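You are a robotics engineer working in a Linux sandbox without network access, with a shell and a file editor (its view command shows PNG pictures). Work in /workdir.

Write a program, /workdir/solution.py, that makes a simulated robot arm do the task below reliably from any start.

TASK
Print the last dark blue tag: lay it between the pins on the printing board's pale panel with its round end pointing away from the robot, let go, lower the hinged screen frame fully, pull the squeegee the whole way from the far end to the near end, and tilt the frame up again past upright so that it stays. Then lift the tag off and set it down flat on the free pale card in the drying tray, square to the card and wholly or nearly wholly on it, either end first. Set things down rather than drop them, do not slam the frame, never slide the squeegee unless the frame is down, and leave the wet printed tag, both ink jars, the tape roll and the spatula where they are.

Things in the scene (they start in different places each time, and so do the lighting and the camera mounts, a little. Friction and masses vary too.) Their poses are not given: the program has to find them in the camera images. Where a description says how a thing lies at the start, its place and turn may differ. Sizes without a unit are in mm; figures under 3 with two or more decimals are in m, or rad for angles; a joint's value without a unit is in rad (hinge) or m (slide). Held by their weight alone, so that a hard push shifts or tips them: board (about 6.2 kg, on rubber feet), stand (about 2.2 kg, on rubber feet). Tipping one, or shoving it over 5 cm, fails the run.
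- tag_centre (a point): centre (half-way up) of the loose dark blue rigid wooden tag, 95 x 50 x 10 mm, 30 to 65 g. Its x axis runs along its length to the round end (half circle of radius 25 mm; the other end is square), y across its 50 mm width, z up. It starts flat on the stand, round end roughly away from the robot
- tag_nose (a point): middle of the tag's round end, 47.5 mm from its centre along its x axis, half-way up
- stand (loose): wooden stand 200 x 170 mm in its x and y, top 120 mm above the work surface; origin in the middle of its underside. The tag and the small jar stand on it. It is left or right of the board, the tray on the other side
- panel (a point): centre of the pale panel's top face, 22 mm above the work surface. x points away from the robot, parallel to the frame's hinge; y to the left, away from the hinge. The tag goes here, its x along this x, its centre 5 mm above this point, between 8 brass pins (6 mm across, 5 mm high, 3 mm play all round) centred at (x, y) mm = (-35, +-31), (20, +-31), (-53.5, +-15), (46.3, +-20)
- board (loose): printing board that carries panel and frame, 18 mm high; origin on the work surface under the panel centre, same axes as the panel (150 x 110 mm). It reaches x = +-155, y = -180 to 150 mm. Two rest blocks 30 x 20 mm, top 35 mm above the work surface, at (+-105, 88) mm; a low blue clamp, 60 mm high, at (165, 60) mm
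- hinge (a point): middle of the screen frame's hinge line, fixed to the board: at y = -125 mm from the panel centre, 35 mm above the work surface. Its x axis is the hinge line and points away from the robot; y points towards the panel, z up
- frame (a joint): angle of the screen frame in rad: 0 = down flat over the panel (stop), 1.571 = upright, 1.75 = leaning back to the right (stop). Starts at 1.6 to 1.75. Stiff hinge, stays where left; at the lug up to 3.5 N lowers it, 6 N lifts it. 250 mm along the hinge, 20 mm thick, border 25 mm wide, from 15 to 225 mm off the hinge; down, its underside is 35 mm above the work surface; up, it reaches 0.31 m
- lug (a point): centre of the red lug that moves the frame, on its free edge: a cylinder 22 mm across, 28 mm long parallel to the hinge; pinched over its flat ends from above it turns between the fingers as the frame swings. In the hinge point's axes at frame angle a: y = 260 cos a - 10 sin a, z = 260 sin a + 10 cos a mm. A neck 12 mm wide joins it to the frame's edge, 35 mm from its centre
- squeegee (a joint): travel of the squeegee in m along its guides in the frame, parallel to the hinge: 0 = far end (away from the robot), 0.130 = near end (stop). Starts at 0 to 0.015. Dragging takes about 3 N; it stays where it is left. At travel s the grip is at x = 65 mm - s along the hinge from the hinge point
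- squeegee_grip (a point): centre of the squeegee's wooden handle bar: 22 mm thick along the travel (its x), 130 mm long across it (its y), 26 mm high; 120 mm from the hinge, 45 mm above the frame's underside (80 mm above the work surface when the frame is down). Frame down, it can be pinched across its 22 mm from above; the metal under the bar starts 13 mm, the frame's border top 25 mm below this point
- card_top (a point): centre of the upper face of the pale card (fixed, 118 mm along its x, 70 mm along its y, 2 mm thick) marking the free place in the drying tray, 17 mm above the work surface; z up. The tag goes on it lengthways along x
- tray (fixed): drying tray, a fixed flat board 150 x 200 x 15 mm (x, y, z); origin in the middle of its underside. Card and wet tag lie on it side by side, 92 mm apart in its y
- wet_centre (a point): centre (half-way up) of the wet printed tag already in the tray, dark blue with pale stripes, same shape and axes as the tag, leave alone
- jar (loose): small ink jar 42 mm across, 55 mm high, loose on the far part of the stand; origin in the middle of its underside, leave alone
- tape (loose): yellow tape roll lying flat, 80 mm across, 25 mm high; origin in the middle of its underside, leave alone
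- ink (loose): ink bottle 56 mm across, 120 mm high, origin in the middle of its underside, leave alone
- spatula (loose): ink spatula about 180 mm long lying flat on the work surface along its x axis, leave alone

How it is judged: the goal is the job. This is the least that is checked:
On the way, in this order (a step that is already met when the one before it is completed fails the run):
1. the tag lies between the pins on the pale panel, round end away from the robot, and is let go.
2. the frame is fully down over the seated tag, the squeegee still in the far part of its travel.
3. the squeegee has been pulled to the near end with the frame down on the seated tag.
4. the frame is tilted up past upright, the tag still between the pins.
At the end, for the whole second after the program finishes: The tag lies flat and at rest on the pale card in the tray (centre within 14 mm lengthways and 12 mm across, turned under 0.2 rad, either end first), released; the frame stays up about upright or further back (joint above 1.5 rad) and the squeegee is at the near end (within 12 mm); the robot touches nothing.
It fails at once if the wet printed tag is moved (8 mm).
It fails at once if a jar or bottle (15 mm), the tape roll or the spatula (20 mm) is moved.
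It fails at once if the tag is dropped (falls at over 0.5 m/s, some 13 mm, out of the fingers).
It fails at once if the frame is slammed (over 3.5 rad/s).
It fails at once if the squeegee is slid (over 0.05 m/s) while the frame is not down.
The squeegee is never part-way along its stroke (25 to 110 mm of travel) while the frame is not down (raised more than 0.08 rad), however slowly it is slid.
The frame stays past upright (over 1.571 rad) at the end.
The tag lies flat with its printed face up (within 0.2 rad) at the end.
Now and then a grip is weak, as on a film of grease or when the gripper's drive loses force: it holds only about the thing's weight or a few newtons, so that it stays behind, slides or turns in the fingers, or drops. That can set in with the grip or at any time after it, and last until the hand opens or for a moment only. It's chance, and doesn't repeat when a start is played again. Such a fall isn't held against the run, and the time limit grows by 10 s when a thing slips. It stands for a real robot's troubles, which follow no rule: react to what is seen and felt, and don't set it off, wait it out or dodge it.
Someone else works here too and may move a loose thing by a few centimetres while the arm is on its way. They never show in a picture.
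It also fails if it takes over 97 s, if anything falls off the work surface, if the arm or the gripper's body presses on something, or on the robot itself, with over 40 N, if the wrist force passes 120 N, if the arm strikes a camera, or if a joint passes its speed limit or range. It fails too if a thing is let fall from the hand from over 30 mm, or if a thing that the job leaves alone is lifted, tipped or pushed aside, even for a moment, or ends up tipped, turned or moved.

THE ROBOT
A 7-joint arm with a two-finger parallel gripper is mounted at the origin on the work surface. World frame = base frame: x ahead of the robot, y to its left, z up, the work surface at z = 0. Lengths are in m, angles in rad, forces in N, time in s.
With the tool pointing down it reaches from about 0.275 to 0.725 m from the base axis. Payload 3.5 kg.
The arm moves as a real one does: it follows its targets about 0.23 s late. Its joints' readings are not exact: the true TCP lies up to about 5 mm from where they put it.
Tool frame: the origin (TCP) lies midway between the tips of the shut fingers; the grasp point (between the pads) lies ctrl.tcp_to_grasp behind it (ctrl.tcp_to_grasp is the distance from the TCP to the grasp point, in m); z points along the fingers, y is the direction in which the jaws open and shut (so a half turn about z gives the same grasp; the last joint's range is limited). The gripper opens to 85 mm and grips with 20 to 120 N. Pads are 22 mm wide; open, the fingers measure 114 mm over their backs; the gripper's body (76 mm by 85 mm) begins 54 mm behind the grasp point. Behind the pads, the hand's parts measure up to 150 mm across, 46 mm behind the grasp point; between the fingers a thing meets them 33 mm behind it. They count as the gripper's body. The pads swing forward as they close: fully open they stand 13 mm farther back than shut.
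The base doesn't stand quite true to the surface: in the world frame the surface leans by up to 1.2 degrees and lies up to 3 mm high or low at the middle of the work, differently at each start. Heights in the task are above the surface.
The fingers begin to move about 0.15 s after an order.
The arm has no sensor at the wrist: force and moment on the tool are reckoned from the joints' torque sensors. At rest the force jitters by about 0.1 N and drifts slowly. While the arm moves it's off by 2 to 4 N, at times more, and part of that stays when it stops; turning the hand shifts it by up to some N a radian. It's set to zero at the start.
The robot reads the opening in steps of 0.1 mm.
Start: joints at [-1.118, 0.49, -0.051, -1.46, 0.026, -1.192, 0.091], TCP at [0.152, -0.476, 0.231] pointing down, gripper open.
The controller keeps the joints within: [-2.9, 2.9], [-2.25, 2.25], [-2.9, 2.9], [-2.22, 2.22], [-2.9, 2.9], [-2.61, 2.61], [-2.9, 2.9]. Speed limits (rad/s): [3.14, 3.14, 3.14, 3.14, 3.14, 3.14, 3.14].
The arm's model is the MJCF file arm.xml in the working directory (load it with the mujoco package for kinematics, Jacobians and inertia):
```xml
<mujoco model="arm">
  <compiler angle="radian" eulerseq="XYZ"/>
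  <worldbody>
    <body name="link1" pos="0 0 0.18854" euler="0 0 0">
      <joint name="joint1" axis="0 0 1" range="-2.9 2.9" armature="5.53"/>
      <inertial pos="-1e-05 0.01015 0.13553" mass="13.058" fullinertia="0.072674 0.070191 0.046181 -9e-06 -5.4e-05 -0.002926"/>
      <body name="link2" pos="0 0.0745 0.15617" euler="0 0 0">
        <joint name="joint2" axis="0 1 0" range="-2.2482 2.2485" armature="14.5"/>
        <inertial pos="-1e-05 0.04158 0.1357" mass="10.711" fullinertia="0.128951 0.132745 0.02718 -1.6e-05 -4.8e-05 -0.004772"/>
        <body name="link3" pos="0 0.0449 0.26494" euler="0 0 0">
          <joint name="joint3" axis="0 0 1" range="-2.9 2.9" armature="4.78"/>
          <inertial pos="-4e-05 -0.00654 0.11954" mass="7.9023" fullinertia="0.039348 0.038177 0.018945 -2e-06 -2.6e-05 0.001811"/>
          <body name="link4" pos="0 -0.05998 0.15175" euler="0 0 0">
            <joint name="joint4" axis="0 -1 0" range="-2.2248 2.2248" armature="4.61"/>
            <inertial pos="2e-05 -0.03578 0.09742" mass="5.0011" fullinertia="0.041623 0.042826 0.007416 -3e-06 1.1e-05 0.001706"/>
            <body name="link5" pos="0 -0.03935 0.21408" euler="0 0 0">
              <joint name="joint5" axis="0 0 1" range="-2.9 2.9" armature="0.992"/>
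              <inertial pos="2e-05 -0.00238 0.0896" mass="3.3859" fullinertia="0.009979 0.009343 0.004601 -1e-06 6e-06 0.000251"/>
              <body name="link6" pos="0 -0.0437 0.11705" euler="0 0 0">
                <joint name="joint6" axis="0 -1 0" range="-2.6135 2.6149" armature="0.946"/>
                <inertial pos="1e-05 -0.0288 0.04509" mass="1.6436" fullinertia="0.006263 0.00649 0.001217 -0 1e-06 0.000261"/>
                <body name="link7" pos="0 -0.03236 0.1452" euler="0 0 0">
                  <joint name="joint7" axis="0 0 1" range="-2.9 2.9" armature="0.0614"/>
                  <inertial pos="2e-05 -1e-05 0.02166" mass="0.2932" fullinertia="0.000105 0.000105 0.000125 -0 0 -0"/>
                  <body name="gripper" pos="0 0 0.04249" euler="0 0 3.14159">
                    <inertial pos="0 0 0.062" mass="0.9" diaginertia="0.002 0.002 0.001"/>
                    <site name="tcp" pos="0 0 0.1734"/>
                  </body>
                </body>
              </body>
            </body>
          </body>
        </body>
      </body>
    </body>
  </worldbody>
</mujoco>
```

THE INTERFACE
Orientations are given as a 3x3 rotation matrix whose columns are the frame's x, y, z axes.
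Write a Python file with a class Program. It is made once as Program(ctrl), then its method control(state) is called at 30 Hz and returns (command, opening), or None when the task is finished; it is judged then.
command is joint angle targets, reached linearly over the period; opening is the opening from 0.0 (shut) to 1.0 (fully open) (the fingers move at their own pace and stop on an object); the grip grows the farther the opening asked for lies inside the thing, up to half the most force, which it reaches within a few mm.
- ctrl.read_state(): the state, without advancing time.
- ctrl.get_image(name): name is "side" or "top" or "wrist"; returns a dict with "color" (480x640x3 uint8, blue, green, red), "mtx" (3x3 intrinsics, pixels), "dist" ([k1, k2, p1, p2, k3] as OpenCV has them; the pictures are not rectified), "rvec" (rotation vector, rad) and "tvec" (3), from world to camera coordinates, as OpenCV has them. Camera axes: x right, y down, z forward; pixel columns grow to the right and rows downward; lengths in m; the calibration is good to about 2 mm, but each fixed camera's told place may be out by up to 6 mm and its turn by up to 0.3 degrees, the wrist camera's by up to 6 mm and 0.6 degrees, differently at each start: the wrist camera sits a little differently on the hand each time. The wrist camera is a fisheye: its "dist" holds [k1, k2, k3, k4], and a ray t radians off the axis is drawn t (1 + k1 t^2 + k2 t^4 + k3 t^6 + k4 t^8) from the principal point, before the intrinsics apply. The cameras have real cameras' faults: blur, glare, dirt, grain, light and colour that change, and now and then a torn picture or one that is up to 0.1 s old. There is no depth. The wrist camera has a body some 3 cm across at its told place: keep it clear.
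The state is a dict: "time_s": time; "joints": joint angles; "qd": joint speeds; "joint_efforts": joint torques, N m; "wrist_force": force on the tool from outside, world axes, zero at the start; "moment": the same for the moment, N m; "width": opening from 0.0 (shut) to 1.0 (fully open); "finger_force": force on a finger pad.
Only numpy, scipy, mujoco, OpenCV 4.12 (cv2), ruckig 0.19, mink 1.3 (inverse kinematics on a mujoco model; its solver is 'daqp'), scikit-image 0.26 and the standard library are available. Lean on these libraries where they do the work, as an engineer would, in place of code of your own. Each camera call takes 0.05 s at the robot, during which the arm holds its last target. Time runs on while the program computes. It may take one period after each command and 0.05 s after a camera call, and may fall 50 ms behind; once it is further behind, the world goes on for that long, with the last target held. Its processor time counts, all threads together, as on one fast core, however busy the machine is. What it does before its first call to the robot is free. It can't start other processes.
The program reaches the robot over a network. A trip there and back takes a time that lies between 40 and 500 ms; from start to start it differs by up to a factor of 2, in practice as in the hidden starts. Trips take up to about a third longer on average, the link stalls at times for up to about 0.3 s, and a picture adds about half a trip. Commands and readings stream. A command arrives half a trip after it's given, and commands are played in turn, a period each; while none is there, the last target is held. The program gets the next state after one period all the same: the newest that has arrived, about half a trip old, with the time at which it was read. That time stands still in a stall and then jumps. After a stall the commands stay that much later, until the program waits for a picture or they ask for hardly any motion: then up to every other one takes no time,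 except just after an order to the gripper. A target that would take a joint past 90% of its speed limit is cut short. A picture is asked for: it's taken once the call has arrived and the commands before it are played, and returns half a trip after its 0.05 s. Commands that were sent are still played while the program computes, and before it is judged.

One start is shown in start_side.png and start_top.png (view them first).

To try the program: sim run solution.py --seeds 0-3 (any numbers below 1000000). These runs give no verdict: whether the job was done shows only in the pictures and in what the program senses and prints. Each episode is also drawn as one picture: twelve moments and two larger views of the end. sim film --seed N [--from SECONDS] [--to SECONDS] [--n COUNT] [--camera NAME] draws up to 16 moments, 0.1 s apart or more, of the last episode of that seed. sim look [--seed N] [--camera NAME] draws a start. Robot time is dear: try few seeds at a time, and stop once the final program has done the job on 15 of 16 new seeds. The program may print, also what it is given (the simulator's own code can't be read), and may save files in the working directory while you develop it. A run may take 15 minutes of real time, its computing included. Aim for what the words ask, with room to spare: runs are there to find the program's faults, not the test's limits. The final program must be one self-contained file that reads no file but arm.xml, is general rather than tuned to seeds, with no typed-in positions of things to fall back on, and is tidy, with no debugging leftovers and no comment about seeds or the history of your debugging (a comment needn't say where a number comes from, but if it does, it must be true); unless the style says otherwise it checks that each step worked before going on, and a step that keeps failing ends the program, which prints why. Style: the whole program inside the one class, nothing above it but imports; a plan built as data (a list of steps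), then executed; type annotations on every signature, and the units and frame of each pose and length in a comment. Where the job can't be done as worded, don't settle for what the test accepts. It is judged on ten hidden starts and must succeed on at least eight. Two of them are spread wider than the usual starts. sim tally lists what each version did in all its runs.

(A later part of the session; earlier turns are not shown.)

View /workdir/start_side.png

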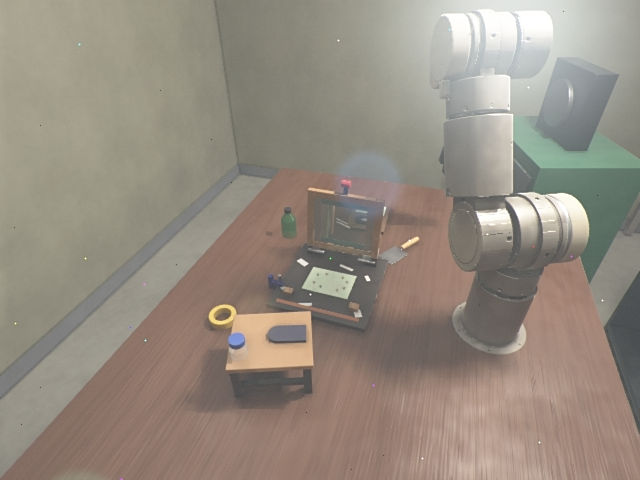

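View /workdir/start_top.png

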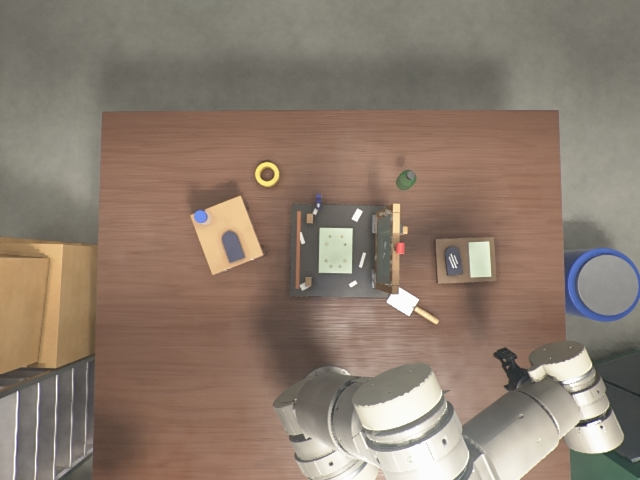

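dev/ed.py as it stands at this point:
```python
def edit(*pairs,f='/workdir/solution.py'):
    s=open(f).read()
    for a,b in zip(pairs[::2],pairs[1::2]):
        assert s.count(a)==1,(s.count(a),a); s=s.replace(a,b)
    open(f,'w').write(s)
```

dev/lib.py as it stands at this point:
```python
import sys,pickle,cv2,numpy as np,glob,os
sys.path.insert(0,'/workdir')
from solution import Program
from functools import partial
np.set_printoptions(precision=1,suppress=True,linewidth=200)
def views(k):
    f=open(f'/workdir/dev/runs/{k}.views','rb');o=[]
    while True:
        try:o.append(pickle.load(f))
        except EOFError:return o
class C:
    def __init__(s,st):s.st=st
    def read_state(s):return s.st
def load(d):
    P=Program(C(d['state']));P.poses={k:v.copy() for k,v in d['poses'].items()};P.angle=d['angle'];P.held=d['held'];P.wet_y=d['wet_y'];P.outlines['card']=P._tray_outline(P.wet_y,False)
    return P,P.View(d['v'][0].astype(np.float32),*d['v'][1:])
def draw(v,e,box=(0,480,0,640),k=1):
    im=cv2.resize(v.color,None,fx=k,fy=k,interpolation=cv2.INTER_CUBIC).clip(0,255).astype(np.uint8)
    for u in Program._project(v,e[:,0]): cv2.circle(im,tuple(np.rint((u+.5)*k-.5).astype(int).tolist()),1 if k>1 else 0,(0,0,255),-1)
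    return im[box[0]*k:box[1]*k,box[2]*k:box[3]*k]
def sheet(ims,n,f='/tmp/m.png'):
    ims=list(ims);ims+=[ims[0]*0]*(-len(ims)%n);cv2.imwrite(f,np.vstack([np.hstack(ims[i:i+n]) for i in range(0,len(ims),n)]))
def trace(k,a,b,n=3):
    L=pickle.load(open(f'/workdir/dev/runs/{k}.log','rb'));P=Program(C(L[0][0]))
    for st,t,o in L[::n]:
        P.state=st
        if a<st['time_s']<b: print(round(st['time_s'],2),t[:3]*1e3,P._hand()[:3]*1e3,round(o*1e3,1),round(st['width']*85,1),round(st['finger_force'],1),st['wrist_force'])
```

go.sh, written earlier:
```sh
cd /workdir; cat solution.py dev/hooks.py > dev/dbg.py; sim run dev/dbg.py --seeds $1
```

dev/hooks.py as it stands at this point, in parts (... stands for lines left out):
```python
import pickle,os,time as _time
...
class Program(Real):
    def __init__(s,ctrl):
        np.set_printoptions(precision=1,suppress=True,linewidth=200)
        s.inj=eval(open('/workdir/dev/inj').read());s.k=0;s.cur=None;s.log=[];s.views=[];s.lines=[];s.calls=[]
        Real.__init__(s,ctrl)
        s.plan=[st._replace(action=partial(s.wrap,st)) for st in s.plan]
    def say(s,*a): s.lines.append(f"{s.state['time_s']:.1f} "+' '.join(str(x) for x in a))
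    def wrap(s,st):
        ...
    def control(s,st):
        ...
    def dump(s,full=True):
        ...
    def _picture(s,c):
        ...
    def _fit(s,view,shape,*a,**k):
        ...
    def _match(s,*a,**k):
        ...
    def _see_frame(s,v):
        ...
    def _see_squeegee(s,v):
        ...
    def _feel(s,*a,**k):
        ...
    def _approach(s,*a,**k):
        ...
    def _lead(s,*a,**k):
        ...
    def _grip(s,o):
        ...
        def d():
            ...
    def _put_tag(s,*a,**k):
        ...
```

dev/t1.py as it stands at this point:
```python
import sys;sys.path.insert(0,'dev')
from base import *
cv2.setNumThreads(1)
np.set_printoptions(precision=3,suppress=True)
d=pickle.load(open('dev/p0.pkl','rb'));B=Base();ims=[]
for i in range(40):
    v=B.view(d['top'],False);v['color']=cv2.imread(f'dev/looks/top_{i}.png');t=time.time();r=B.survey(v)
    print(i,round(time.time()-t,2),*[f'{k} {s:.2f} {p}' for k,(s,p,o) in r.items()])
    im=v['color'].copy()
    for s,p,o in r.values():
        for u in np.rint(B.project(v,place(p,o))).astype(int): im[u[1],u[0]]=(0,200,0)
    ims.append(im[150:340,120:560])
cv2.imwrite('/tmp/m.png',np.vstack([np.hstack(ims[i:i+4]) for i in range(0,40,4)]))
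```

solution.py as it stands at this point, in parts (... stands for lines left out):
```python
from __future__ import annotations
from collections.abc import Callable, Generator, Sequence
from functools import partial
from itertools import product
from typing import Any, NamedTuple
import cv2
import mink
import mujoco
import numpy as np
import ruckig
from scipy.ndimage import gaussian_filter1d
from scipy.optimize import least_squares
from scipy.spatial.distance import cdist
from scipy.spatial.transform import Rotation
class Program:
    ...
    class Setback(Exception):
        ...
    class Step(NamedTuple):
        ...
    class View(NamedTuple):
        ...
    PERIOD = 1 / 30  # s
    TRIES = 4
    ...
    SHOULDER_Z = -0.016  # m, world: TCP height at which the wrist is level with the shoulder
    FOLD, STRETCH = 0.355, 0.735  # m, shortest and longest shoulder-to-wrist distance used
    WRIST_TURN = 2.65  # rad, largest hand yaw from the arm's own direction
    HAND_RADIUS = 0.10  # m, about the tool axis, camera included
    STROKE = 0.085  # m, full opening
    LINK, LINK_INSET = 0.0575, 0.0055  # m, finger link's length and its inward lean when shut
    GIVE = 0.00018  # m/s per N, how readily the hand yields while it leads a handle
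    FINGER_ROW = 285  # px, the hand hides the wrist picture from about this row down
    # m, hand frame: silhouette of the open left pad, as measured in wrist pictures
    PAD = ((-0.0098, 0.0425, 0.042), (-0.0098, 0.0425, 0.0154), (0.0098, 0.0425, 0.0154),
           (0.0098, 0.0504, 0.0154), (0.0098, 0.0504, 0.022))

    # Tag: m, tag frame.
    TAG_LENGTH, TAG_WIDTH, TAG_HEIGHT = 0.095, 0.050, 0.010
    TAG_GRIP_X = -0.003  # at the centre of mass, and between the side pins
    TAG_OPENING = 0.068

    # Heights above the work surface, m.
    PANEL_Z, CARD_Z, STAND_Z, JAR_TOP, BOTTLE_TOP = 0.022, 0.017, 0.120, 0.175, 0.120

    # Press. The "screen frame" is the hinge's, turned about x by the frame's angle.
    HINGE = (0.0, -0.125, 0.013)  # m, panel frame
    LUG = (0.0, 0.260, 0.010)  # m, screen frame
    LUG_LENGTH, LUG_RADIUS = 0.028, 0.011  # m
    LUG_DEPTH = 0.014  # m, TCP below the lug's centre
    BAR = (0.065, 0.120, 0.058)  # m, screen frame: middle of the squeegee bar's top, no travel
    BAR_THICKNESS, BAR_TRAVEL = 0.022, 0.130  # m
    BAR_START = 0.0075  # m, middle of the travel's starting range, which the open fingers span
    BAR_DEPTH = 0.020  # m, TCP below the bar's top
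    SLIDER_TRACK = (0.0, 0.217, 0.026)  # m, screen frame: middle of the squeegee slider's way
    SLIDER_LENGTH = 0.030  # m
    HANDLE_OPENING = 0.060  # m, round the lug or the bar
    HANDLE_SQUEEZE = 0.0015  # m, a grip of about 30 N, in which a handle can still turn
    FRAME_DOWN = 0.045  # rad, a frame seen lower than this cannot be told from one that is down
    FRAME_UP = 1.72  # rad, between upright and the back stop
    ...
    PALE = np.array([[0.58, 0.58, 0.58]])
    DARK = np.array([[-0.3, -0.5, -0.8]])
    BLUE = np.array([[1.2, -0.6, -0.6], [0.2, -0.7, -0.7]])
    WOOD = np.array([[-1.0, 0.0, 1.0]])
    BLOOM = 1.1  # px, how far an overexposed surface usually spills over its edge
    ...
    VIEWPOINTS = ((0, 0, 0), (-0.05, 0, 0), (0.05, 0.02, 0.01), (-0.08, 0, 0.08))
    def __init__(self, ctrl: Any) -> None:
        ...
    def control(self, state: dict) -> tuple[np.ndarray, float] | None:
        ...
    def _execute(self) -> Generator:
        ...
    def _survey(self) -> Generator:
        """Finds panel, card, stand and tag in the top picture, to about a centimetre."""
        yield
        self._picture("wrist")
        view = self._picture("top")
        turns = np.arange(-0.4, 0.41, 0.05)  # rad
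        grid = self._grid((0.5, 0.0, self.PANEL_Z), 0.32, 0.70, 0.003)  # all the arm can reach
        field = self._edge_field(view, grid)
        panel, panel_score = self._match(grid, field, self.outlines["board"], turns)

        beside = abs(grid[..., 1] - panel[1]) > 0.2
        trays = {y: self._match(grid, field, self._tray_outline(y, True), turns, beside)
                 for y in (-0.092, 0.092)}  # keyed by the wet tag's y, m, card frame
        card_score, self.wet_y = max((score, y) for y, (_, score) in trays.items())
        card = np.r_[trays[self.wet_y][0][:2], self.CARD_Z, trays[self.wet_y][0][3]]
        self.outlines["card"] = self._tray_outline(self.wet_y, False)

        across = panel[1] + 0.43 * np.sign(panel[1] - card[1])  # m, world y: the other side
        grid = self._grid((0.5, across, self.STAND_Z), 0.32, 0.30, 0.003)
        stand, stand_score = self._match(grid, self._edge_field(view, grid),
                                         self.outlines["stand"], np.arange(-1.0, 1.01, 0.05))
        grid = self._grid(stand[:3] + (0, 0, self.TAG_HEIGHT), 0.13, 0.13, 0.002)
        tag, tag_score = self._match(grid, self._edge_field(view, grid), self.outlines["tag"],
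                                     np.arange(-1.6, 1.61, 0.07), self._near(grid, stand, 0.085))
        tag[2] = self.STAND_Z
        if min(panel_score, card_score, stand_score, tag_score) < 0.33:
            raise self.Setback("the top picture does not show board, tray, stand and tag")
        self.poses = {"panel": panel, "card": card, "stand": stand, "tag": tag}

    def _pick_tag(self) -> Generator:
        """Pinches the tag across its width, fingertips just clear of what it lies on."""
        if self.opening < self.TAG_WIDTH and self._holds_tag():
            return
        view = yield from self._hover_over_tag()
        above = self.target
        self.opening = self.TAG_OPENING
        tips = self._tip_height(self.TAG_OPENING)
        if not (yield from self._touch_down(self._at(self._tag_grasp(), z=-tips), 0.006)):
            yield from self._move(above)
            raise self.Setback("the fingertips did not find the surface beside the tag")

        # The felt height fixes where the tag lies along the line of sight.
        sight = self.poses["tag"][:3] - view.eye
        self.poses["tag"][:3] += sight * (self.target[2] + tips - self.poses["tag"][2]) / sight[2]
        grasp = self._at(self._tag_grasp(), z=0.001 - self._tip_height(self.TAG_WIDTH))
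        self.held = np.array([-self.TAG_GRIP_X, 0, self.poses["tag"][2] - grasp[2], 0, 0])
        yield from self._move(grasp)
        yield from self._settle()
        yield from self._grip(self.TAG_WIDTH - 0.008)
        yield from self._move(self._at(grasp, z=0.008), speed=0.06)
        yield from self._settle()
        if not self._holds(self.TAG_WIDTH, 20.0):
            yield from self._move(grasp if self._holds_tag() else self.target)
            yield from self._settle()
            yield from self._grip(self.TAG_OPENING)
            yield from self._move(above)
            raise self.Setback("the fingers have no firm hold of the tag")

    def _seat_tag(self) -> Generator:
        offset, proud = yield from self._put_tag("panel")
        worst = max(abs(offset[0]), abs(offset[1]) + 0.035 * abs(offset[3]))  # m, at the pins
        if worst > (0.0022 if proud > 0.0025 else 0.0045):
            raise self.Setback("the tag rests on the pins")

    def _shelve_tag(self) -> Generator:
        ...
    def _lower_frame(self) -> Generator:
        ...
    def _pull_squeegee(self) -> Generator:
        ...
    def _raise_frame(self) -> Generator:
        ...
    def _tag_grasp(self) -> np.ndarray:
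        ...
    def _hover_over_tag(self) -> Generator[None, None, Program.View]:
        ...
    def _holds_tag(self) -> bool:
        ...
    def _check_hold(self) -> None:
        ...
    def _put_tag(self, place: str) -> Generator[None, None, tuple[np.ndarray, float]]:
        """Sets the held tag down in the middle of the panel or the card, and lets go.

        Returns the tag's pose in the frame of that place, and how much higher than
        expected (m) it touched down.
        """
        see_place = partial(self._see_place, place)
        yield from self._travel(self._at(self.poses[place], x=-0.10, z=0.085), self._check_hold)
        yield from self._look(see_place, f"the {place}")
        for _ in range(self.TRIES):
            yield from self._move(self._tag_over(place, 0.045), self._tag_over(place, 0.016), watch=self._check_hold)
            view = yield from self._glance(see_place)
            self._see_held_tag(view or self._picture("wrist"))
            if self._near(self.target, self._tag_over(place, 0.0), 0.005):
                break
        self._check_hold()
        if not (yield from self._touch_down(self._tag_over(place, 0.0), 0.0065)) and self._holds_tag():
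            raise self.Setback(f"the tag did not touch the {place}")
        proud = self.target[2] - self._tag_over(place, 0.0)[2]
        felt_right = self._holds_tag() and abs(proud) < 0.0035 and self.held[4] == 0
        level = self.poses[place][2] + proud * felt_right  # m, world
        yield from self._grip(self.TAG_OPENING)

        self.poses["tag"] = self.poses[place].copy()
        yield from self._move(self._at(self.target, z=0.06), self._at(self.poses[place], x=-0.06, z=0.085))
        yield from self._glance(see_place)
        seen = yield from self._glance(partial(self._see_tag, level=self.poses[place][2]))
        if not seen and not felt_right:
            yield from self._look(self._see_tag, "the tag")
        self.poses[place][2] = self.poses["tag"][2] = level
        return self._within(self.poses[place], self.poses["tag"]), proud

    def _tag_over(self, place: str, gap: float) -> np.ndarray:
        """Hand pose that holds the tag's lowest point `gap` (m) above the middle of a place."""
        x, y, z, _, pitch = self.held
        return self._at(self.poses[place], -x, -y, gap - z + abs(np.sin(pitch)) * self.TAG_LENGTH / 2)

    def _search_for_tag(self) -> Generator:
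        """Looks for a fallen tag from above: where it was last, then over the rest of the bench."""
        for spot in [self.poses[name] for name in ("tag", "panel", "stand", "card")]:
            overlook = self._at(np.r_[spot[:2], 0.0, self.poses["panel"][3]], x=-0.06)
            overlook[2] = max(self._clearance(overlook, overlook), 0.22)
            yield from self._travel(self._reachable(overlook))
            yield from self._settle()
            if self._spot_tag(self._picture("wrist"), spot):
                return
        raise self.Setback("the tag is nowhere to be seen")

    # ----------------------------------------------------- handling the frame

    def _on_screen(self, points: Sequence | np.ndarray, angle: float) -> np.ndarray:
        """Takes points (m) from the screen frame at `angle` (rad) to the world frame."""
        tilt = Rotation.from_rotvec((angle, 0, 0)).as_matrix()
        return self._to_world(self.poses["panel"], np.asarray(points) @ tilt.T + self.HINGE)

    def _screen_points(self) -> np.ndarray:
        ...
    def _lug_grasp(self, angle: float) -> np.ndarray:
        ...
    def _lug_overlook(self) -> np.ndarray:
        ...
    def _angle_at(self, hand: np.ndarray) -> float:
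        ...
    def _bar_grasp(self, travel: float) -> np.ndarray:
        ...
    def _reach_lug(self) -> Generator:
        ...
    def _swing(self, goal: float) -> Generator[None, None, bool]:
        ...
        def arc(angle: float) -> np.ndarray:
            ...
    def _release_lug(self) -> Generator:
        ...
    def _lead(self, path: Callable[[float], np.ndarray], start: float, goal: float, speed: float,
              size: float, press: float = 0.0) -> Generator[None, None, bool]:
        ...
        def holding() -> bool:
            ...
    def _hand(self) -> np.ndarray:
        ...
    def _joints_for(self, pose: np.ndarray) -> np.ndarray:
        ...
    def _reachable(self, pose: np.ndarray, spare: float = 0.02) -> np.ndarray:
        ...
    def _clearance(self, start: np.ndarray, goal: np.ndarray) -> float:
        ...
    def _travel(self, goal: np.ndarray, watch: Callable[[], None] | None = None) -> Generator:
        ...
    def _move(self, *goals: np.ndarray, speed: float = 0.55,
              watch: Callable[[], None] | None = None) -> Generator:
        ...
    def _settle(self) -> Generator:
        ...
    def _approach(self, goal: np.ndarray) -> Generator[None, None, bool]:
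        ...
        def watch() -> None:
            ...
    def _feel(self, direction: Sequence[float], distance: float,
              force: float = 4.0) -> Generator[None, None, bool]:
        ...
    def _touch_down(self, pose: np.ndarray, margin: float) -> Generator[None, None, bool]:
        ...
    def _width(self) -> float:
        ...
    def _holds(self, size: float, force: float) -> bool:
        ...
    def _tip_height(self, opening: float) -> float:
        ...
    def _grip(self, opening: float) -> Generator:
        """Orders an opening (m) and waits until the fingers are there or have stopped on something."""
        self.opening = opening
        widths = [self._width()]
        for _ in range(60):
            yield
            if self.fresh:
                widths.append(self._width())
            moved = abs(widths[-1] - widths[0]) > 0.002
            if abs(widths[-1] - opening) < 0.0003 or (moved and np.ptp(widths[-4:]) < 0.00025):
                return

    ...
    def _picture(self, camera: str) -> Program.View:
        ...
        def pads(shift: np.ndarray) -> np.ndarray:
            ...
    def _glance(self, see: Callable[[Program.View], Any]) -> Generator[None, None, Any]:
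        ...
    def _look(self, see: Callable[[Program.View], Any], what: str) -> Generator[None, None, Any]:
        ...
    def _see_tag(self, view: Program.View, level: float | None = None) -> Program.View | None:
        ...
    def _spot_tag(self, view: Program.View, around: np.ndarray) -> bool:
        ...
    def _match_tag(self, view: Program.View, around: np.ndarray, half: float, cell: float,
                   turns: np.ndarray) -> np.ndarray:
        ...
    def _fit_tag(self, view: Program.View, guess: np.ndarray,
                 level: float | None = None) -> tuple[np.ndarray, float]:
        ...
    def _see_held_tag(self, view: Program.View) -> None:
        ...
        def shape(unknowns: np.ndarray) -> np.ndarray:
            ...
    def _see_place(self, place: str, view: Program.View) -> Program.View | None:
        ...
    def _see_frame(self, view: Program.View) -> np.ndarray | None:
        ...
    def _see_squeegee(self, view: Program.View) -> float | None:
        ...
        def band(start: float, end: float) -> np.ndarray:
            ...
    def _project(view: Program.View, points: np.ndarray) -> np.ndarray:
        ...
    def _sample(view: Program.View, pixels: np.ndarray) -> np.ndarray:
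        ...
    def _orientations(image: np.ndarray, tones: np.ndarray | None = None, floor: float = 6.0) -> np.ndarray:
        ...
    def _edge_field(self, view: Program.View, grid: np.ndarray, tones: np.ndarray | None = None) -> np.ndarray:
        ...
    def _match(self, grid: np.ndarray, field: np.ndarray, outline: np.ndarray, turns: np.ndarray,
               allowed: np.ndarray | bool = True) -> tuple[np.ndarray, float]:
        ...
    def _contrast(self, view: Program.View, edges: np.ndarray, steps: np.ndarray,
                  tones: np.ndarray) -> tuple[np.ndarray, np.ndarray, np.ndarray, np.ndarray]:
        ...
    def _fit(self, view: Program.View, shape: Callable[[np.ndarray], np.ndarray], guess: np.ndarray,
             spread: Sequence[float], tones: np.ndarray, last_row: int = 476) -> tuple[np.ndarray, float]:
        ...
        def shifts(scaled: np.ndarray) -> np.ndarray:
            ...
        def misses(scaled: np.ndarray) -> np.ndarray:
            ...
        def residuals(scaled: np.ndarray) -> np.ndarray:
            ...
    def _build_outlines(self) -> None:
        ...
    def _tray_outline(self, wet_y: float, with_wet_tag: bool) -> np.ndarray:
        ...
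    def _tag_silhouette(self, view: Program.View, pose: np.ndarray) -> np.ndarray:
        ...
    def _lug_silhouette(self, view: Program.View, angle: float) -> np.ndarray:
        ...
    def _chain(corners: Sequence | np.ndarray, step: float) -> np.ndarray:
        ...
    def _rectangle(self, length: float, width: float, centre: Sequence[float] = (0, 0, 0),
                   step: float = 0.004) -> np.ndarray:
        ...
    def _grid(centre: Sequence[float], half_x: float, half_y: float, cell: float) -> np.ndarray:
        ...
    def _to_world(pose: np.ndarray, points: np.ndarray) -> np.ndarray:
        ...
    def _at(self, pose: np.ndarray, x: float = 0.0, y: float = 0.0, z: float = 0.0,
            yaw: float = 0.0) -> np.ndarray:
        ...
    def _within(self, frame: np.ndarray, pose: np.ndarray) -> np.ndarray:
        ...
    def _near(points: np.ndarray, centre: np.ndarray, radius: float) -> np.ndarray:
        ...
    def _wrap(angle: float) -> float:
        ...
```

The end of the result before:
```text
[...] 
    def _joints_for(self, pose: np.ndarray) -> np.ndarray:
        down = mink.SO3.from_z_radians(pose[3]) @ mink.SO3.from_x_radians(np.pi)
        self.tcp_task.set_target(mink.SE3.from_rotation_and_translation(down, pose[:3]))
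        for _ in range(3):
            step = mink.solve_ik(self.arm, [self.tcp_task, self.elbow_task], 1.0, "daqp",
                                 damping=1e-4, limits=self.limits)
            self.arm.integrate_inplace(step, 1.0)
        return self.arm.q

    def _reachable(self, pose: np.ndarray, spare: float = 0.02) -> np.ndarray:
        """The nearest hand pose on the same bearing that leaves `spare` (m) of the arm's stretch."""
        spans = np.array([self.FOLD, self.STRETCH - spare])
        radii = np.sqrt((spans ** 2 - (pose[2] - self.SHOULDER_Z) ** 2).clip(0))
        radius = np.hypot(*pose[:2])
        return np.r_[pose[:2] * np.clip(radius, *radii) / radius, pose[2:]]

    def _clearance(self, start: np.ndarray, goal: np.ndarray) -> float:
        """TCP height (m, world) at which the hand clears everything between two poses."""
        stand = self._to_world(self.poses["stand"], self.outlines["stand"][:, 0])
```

```bash
cd /workdir/dev; python - <<'E'
from ed import edit
s=open('../solution.py').read()
def between(a,b): return s[s.index(a):s.index(b)]
edit(between('        see_place = partial(','    def _search_for_tag('),
'''        see_place = partial(self._see_place, place)
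        yield from self._carry_tag(place)
        proud = yield from self._land_tag(place)
        felt_right = self._holds_tag() and -0.0045 < proud < self.PROUD
        level = self.poses[place][2] + proud * felt_right  # m, world
        yield from self._grip(self.TAG_OPENING)

        # Where glare hides the tag, a touchdown at the right height is taken as proof.
        self.poses["tag"] = self.poses[place].copy()
        yield from self._move(self._at(self.target, z=0.06), self._at(self.poses[place], x=-0.06, z=0.085))
        yield from self._glance(see_place)
        seen = yield from self._glance(partial(self._see_tag, level=self.poses[place][2]))
        if not seen and not felt_right:
            yield from self._look(self._see_tag, "the tag")
        self.poses[place][2] = self.poses["tag"][2] = level
        return self._within(self.poses[place], self.poses["tag"]), proud

    def _carry_tag(self, place: str) -> Generator:
        """Brings the held tag just above a place, measuring both in the same picture."""
        see_place = partial(self._see_place, place)
        yield from self._travel(self._at(self.poses[place], x=-0.10, z=0.085), self._check_hold)
        yield from self._look(see_place, f"the {place}")
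        for _ in range(self.TRIES):
            yield from self._move(self._tag_over(place, 0.045), self._tag_over(place, 0.016),
                                  watch=self._check_hold)
            view = yield from self._glance(see_place)
            self._check_hold()
            self._see_held_tag(view or self._picture("wrist"))
            if self._near(self.target, self._tag_over(place, 0.0), 0.005):
                return
        raise self.Setback(f"the tag does not line up with the {place}")

    def _land_tag(self, place: str) -> Generator[None, None, float]:
        """Lowers the held tag until it rests; returns how much too high (m) it first touched."""
        flat = self._tag_over(place, 0.0)
        dip = abs(np.sin(self.held[4])) * self.TAG_LENGTH / 2  # m, of its lower end
        if not (yield from self._touch_down(flat, 0.0065 + dip)) and self._holds_tag():
            raise self.Setback(f"the tag did not touch the {place}")
        proud = self.target[2] - flat[2]
        if proud > 0.004 and self._holds_tag():
            # One end is down: a loose grip lets the other follow instead of falling.
            yield from self._grip(self.TAG_WIDTH - 0.0004)
            yield from self._feel((0, 0, -1), proud + 0.004)
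        return proud

    def _tag_over(self, place: str, gap: float) -> np.ndarray:
        """Hand pose that holds the tag `gap` (m) above the middle of a place."""
        return self._at(self.poses[place], *(np.array([0, 0, gap]) - self.held[:3]))

''','proud > 0.0025','proud > self.PROUD',
'    TAG_OPENING = 0.068\n','    TAG_OPENING = 0.068\n    PROUD = 0.0025  # half a pin\'s height: a tag that touches down higher is not trusted\n',
'moved = abs(widths[-1] - widths[0]) > 0.002','moved = abs(widths[-1] - widths[0]) > 0.001',
'''        yield
        self._picture("wrist")
''','''        yield from self._settle()
        self._picture("wrist")  # locates the wrist camera on the hand
''')
edit("s.k=0;s.cur=None;","s.k=0;s.cur=None;s.TAG_GRIP_X=-.016 if s.inj and s.inj[0][2]<50 and s.inj[0][0]=='seat' else -.003;",f='hooks.py')
E
cd ..; for s in $(seq 40 79); do p=$(sim look --seed $s --camera top | sed 's/picture: //'); mv $p dev/looks/top_$s.png; done; cat > dev/t9.py <<'E'
from lib import *
d=pickle.load(open('dev/p0.pkl','rb'));ims=[];R=[]
for i in range(80):
    c=C(d['state']);im=cv2.imread(f'dev/looks/top_{i}.png');c.get_image=lambda n:dict(d[n],color=im) if n=='top' else d[n]
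    P=Program(c);S=[];m=P._match
    def mm(*a): r=m(*a);S.append(r[1]);return r
    P._match=mm
    try: list(P._survey())
    except Exception as e: print(i,e,S);continue
    v=P._picture('top');p=P.poses
    g=P._grid((*p['stand'][:2],.175),.13,.13,.002);b=cv2.GaussianBlur(P._sample(v,P._project(v,g))@[1,0,-1.],(0,0),6);j=P._within(p['tag'],np.r_[g[np.unravel_index(b.argmax(),b.shape)],0])
    st=P._to_world(p['stand'],P.outlines['stand'][:,0]);w=np.array([P._within(p['panel'],np.r_[q,0]) for q in st]);w=w[abs(w[:,0])<.07]
    R.append((i,S[0],max(S[1:3]),abs(S[1]-S[2]),S[3],S[4],np.hypot(max(abs(j[0]+.003)-.018,0),max(abs(j[1])-.06,0))-.021,w[:,1].min() if len(w) and w[0,1]>0 else 1,np.hypot(*p['card'][:2]),np.hypot(*p['tag'][:2])))
    if i>=40: ims.append(draw(v,np.vstack([P._to_world(p[k],P.outlines[k]) for k in p]),(150,340,120,560)))
sheet(ims,4);R=np.array(R);np.set_printoptions(precision=3);print(np.sort(R,0)[:4],R.argmin(0),R.max(0),R.argmax(0))
E
python dev/t9.py; mv dev/runs/* dev/old; echo "[('seat',0.7,49.96,9)]" > dev/inj; sh dev/go.sh 6; grep -E "shape|feel|put|!!" dev/runs/*.txt
```

View /tmp/m.png

```text
[[ 0.     0.586  0.367  0.061  0.738  0.543 -0.007  0.182  0.46   0.463]
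 [ 1.     0.654  0.5    0.082  0.747  0.633  0.008  0.182  0.516  0.492]
 [ 2.     0.674  0.592  0.105  0.81   0.647  0.008  0.187  0.519  0.5  ]
 [ 3.     0.679  0.654  0.147  0.814  0.651  0.018  0.197  0.527  0.512]] [ 0  9  9  9 12  9 49 79 58 11] [79.     0.871  0.894  0.35   0.945  0.906  0.092  1.     0.729  0.699] [79  7 35  7 35 26 61  3 25 78]
seed 6: stopped at 21.48 s: joint 7 passed its speed limit (21.48 s, 1.78 s of it while the program computed)
  peaks (forces smoothed over 0.04 s; joint_speed as a share of its limit): {'wrist_N': 22.43, 'joint_speed': 1.24}
  printed:
    /workdir/dev/runs/303_471
    injected ('seat', 0.7, 49.96, 9) 10.8 [420.7 182.3 204.7 -56. ]
    11.5 s: could not seat the tag between the pins: the tag slipped out of the fingers. Trying again.
seed 6 drawn, picture: /workdir/pics/film_29_6.png
1 run
8.1 feel True [ 0.   0.  -7.7  0. ] [447.8 268.2 119.8 -70.5]
11.5 !! the tag slipped out of the fingers
```

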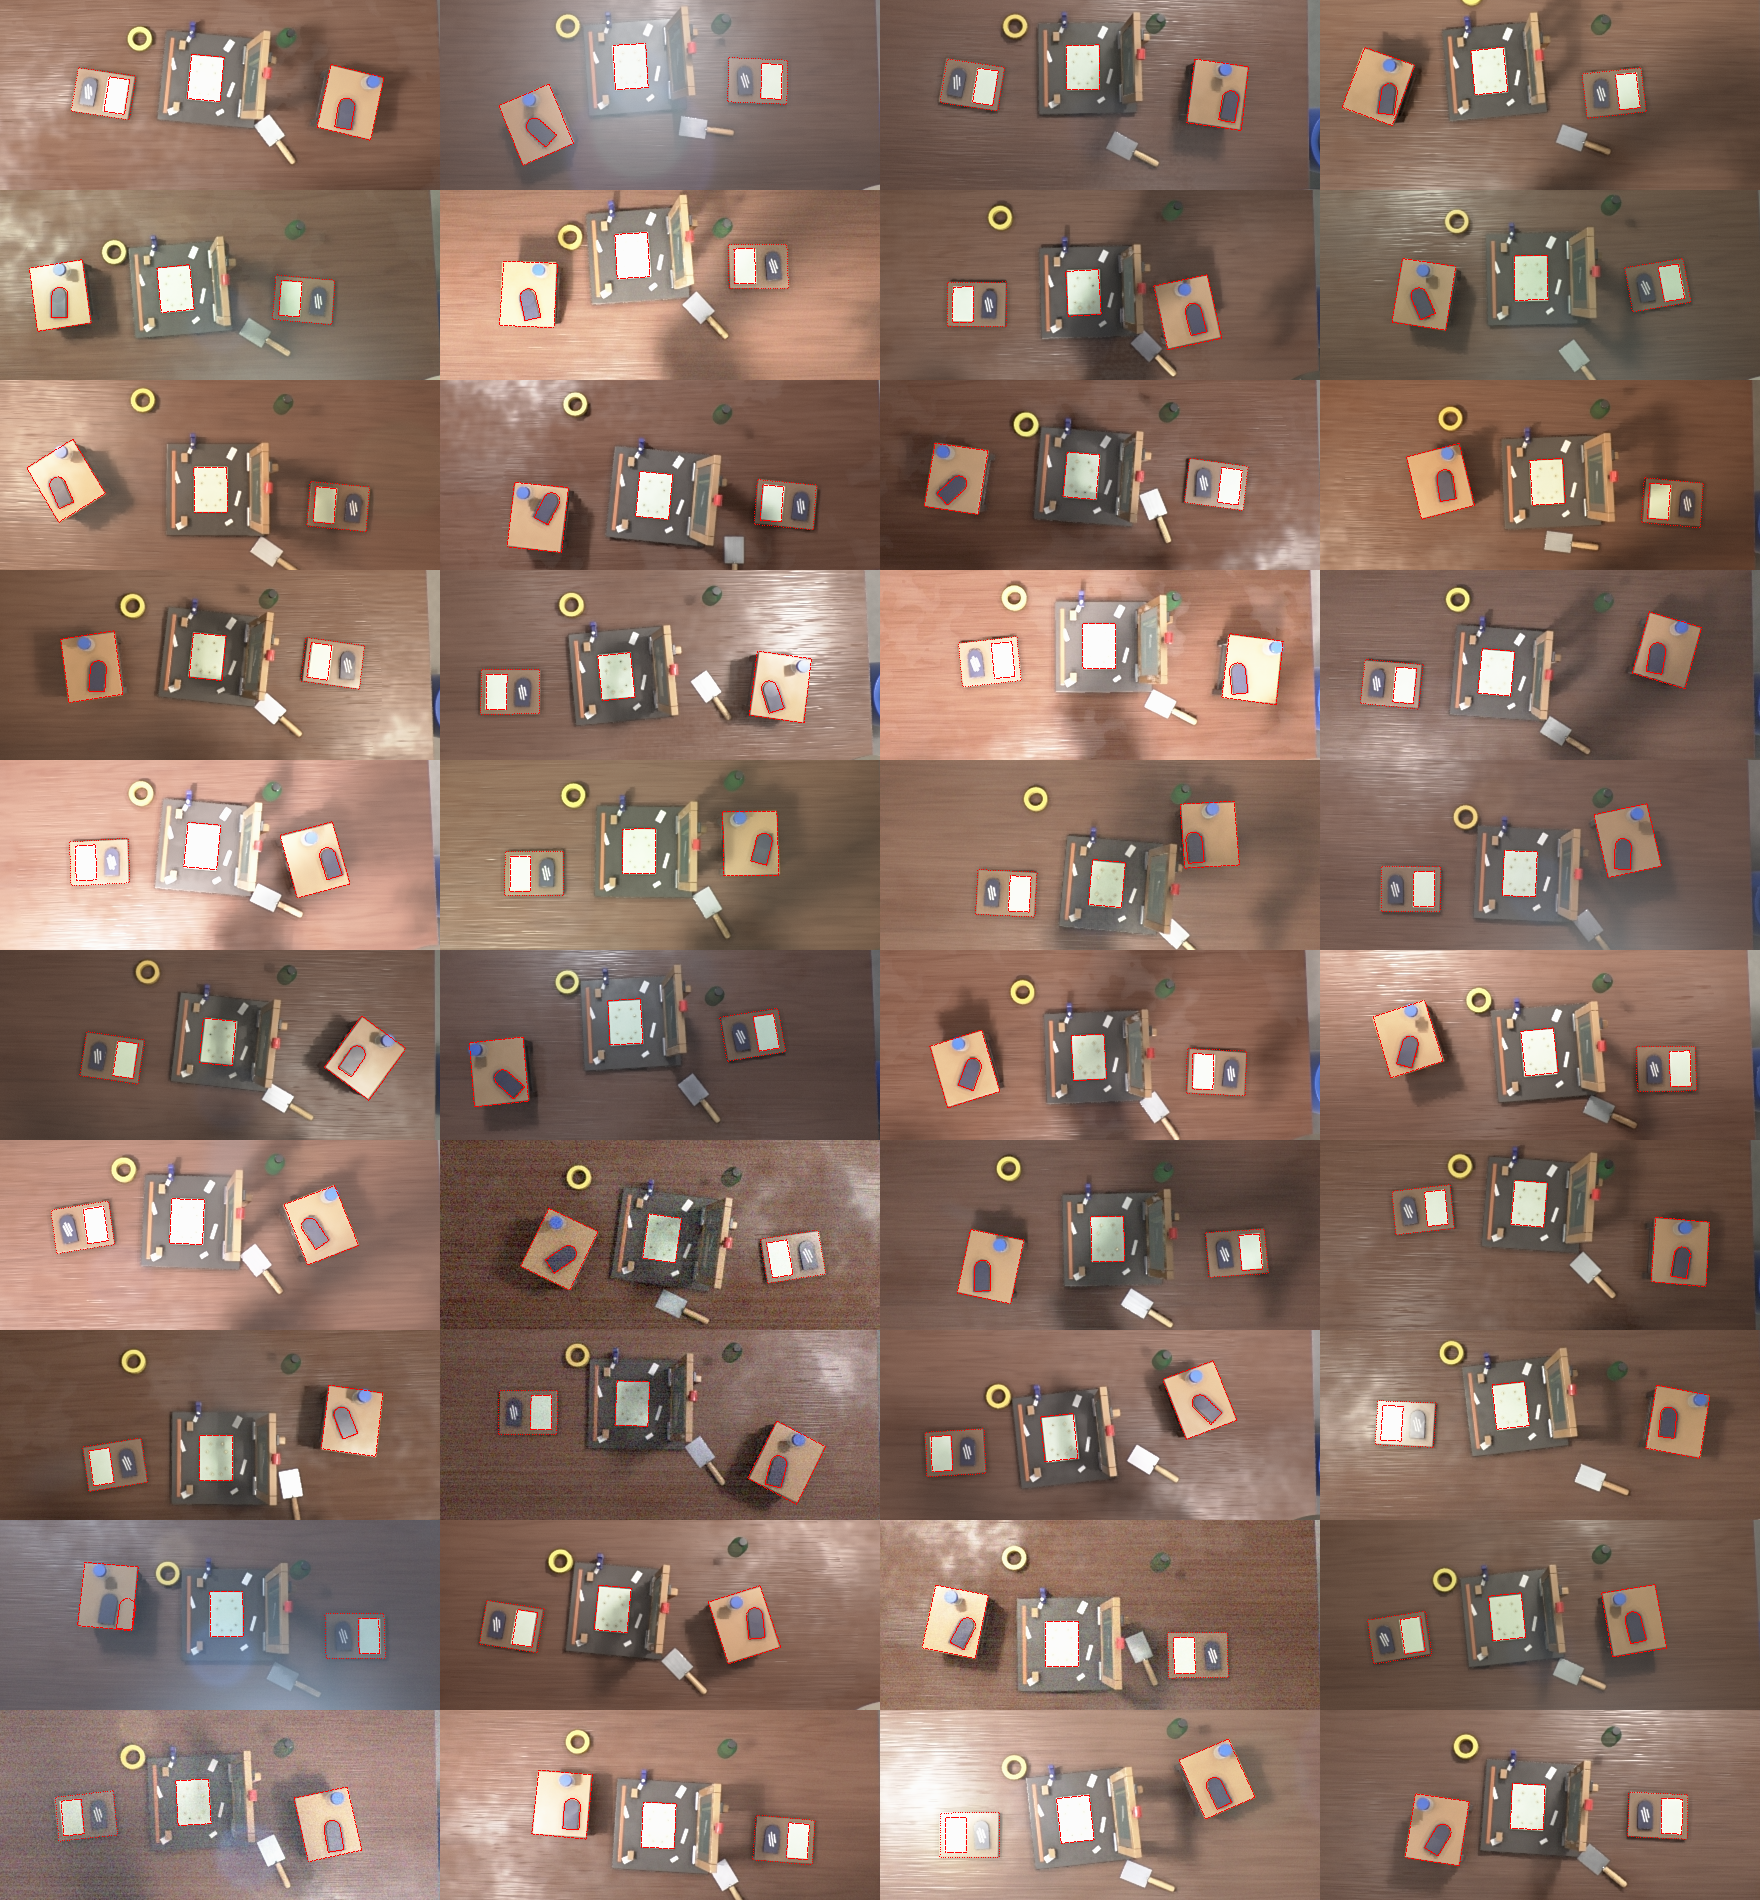

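```bash
cd /workdir; sed -n '/!!/,$p' dev/runs/303_471.txt; cd dev; python -c "
from lib import *
V=views('303_471');sheet([v['v'][0] for v in V[4:]],3)"
```

View /tmp/m.png

View /workdir/pics/film_29_6.png

```text
11.5 !! the tag slipped out of the fingers
11.5 peakF [1.4 4.  4.6]
11.5 == pick up the blank tag
13.1   v3 fit pads [ 2.   1.1 -2.8] 0.96
13.1   v4 match [429.7 260.   18.5 130. ] 0.51
13.1   v4 match [427.7 260.   18.5  60. ] 0.43
13.1   v4 fit _tag_silhouette [427.1 261.4  11.6  71.7] 0.84
13.1   v4 match [ 565.  364.  130. 1300.] 0.47
13.1   v4 match [  565.    366.    130.  -1841.6] 0.45
13.1   v4 fit _tag_silhouette [  564.9   362.4   107.3 -1836.6] 0.59
15.6   v4 fit pads [ 2.3  0.8 -3.2] 0.93
15.6   v5 match [395.1 219.4  21.6 631.7] 0.21
15.6   v5 fit _tag_silhouette [395.  217.7  12.6 623.8] 0.32
15.8   v6 match [393.1 219.4  21.6 631.7] 0.19
15.8   v6 fit _tag_silhouette [390.3 220.5  12.8 625.6] 0.37
17.0   v7 match [331.1 199.4  21.6 491.7] 0.22
17.0   v7 fit _tag_silhouette [331.6 199.3  11.6 510.9] 0.53
17.3   v8 match [331.1 197.4  21.6 491.7] 0.22
17.3   v8 fit _tag_silhouette [331.  195.6   8.1 489.3] 0.51
18.9   v9 match [387.1 293.4  21.6 141.7] 0.19
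18.9   v9 fit _tag_silhouette [384.6 292.3  17.6  82.8] 0.37
19.1   v10 match [401.1 225.4  21.6 141.7] 0.18
19.1   v10 fit _tag_silhouette [400.3 226.8  11.2 156.6] 0.33
```

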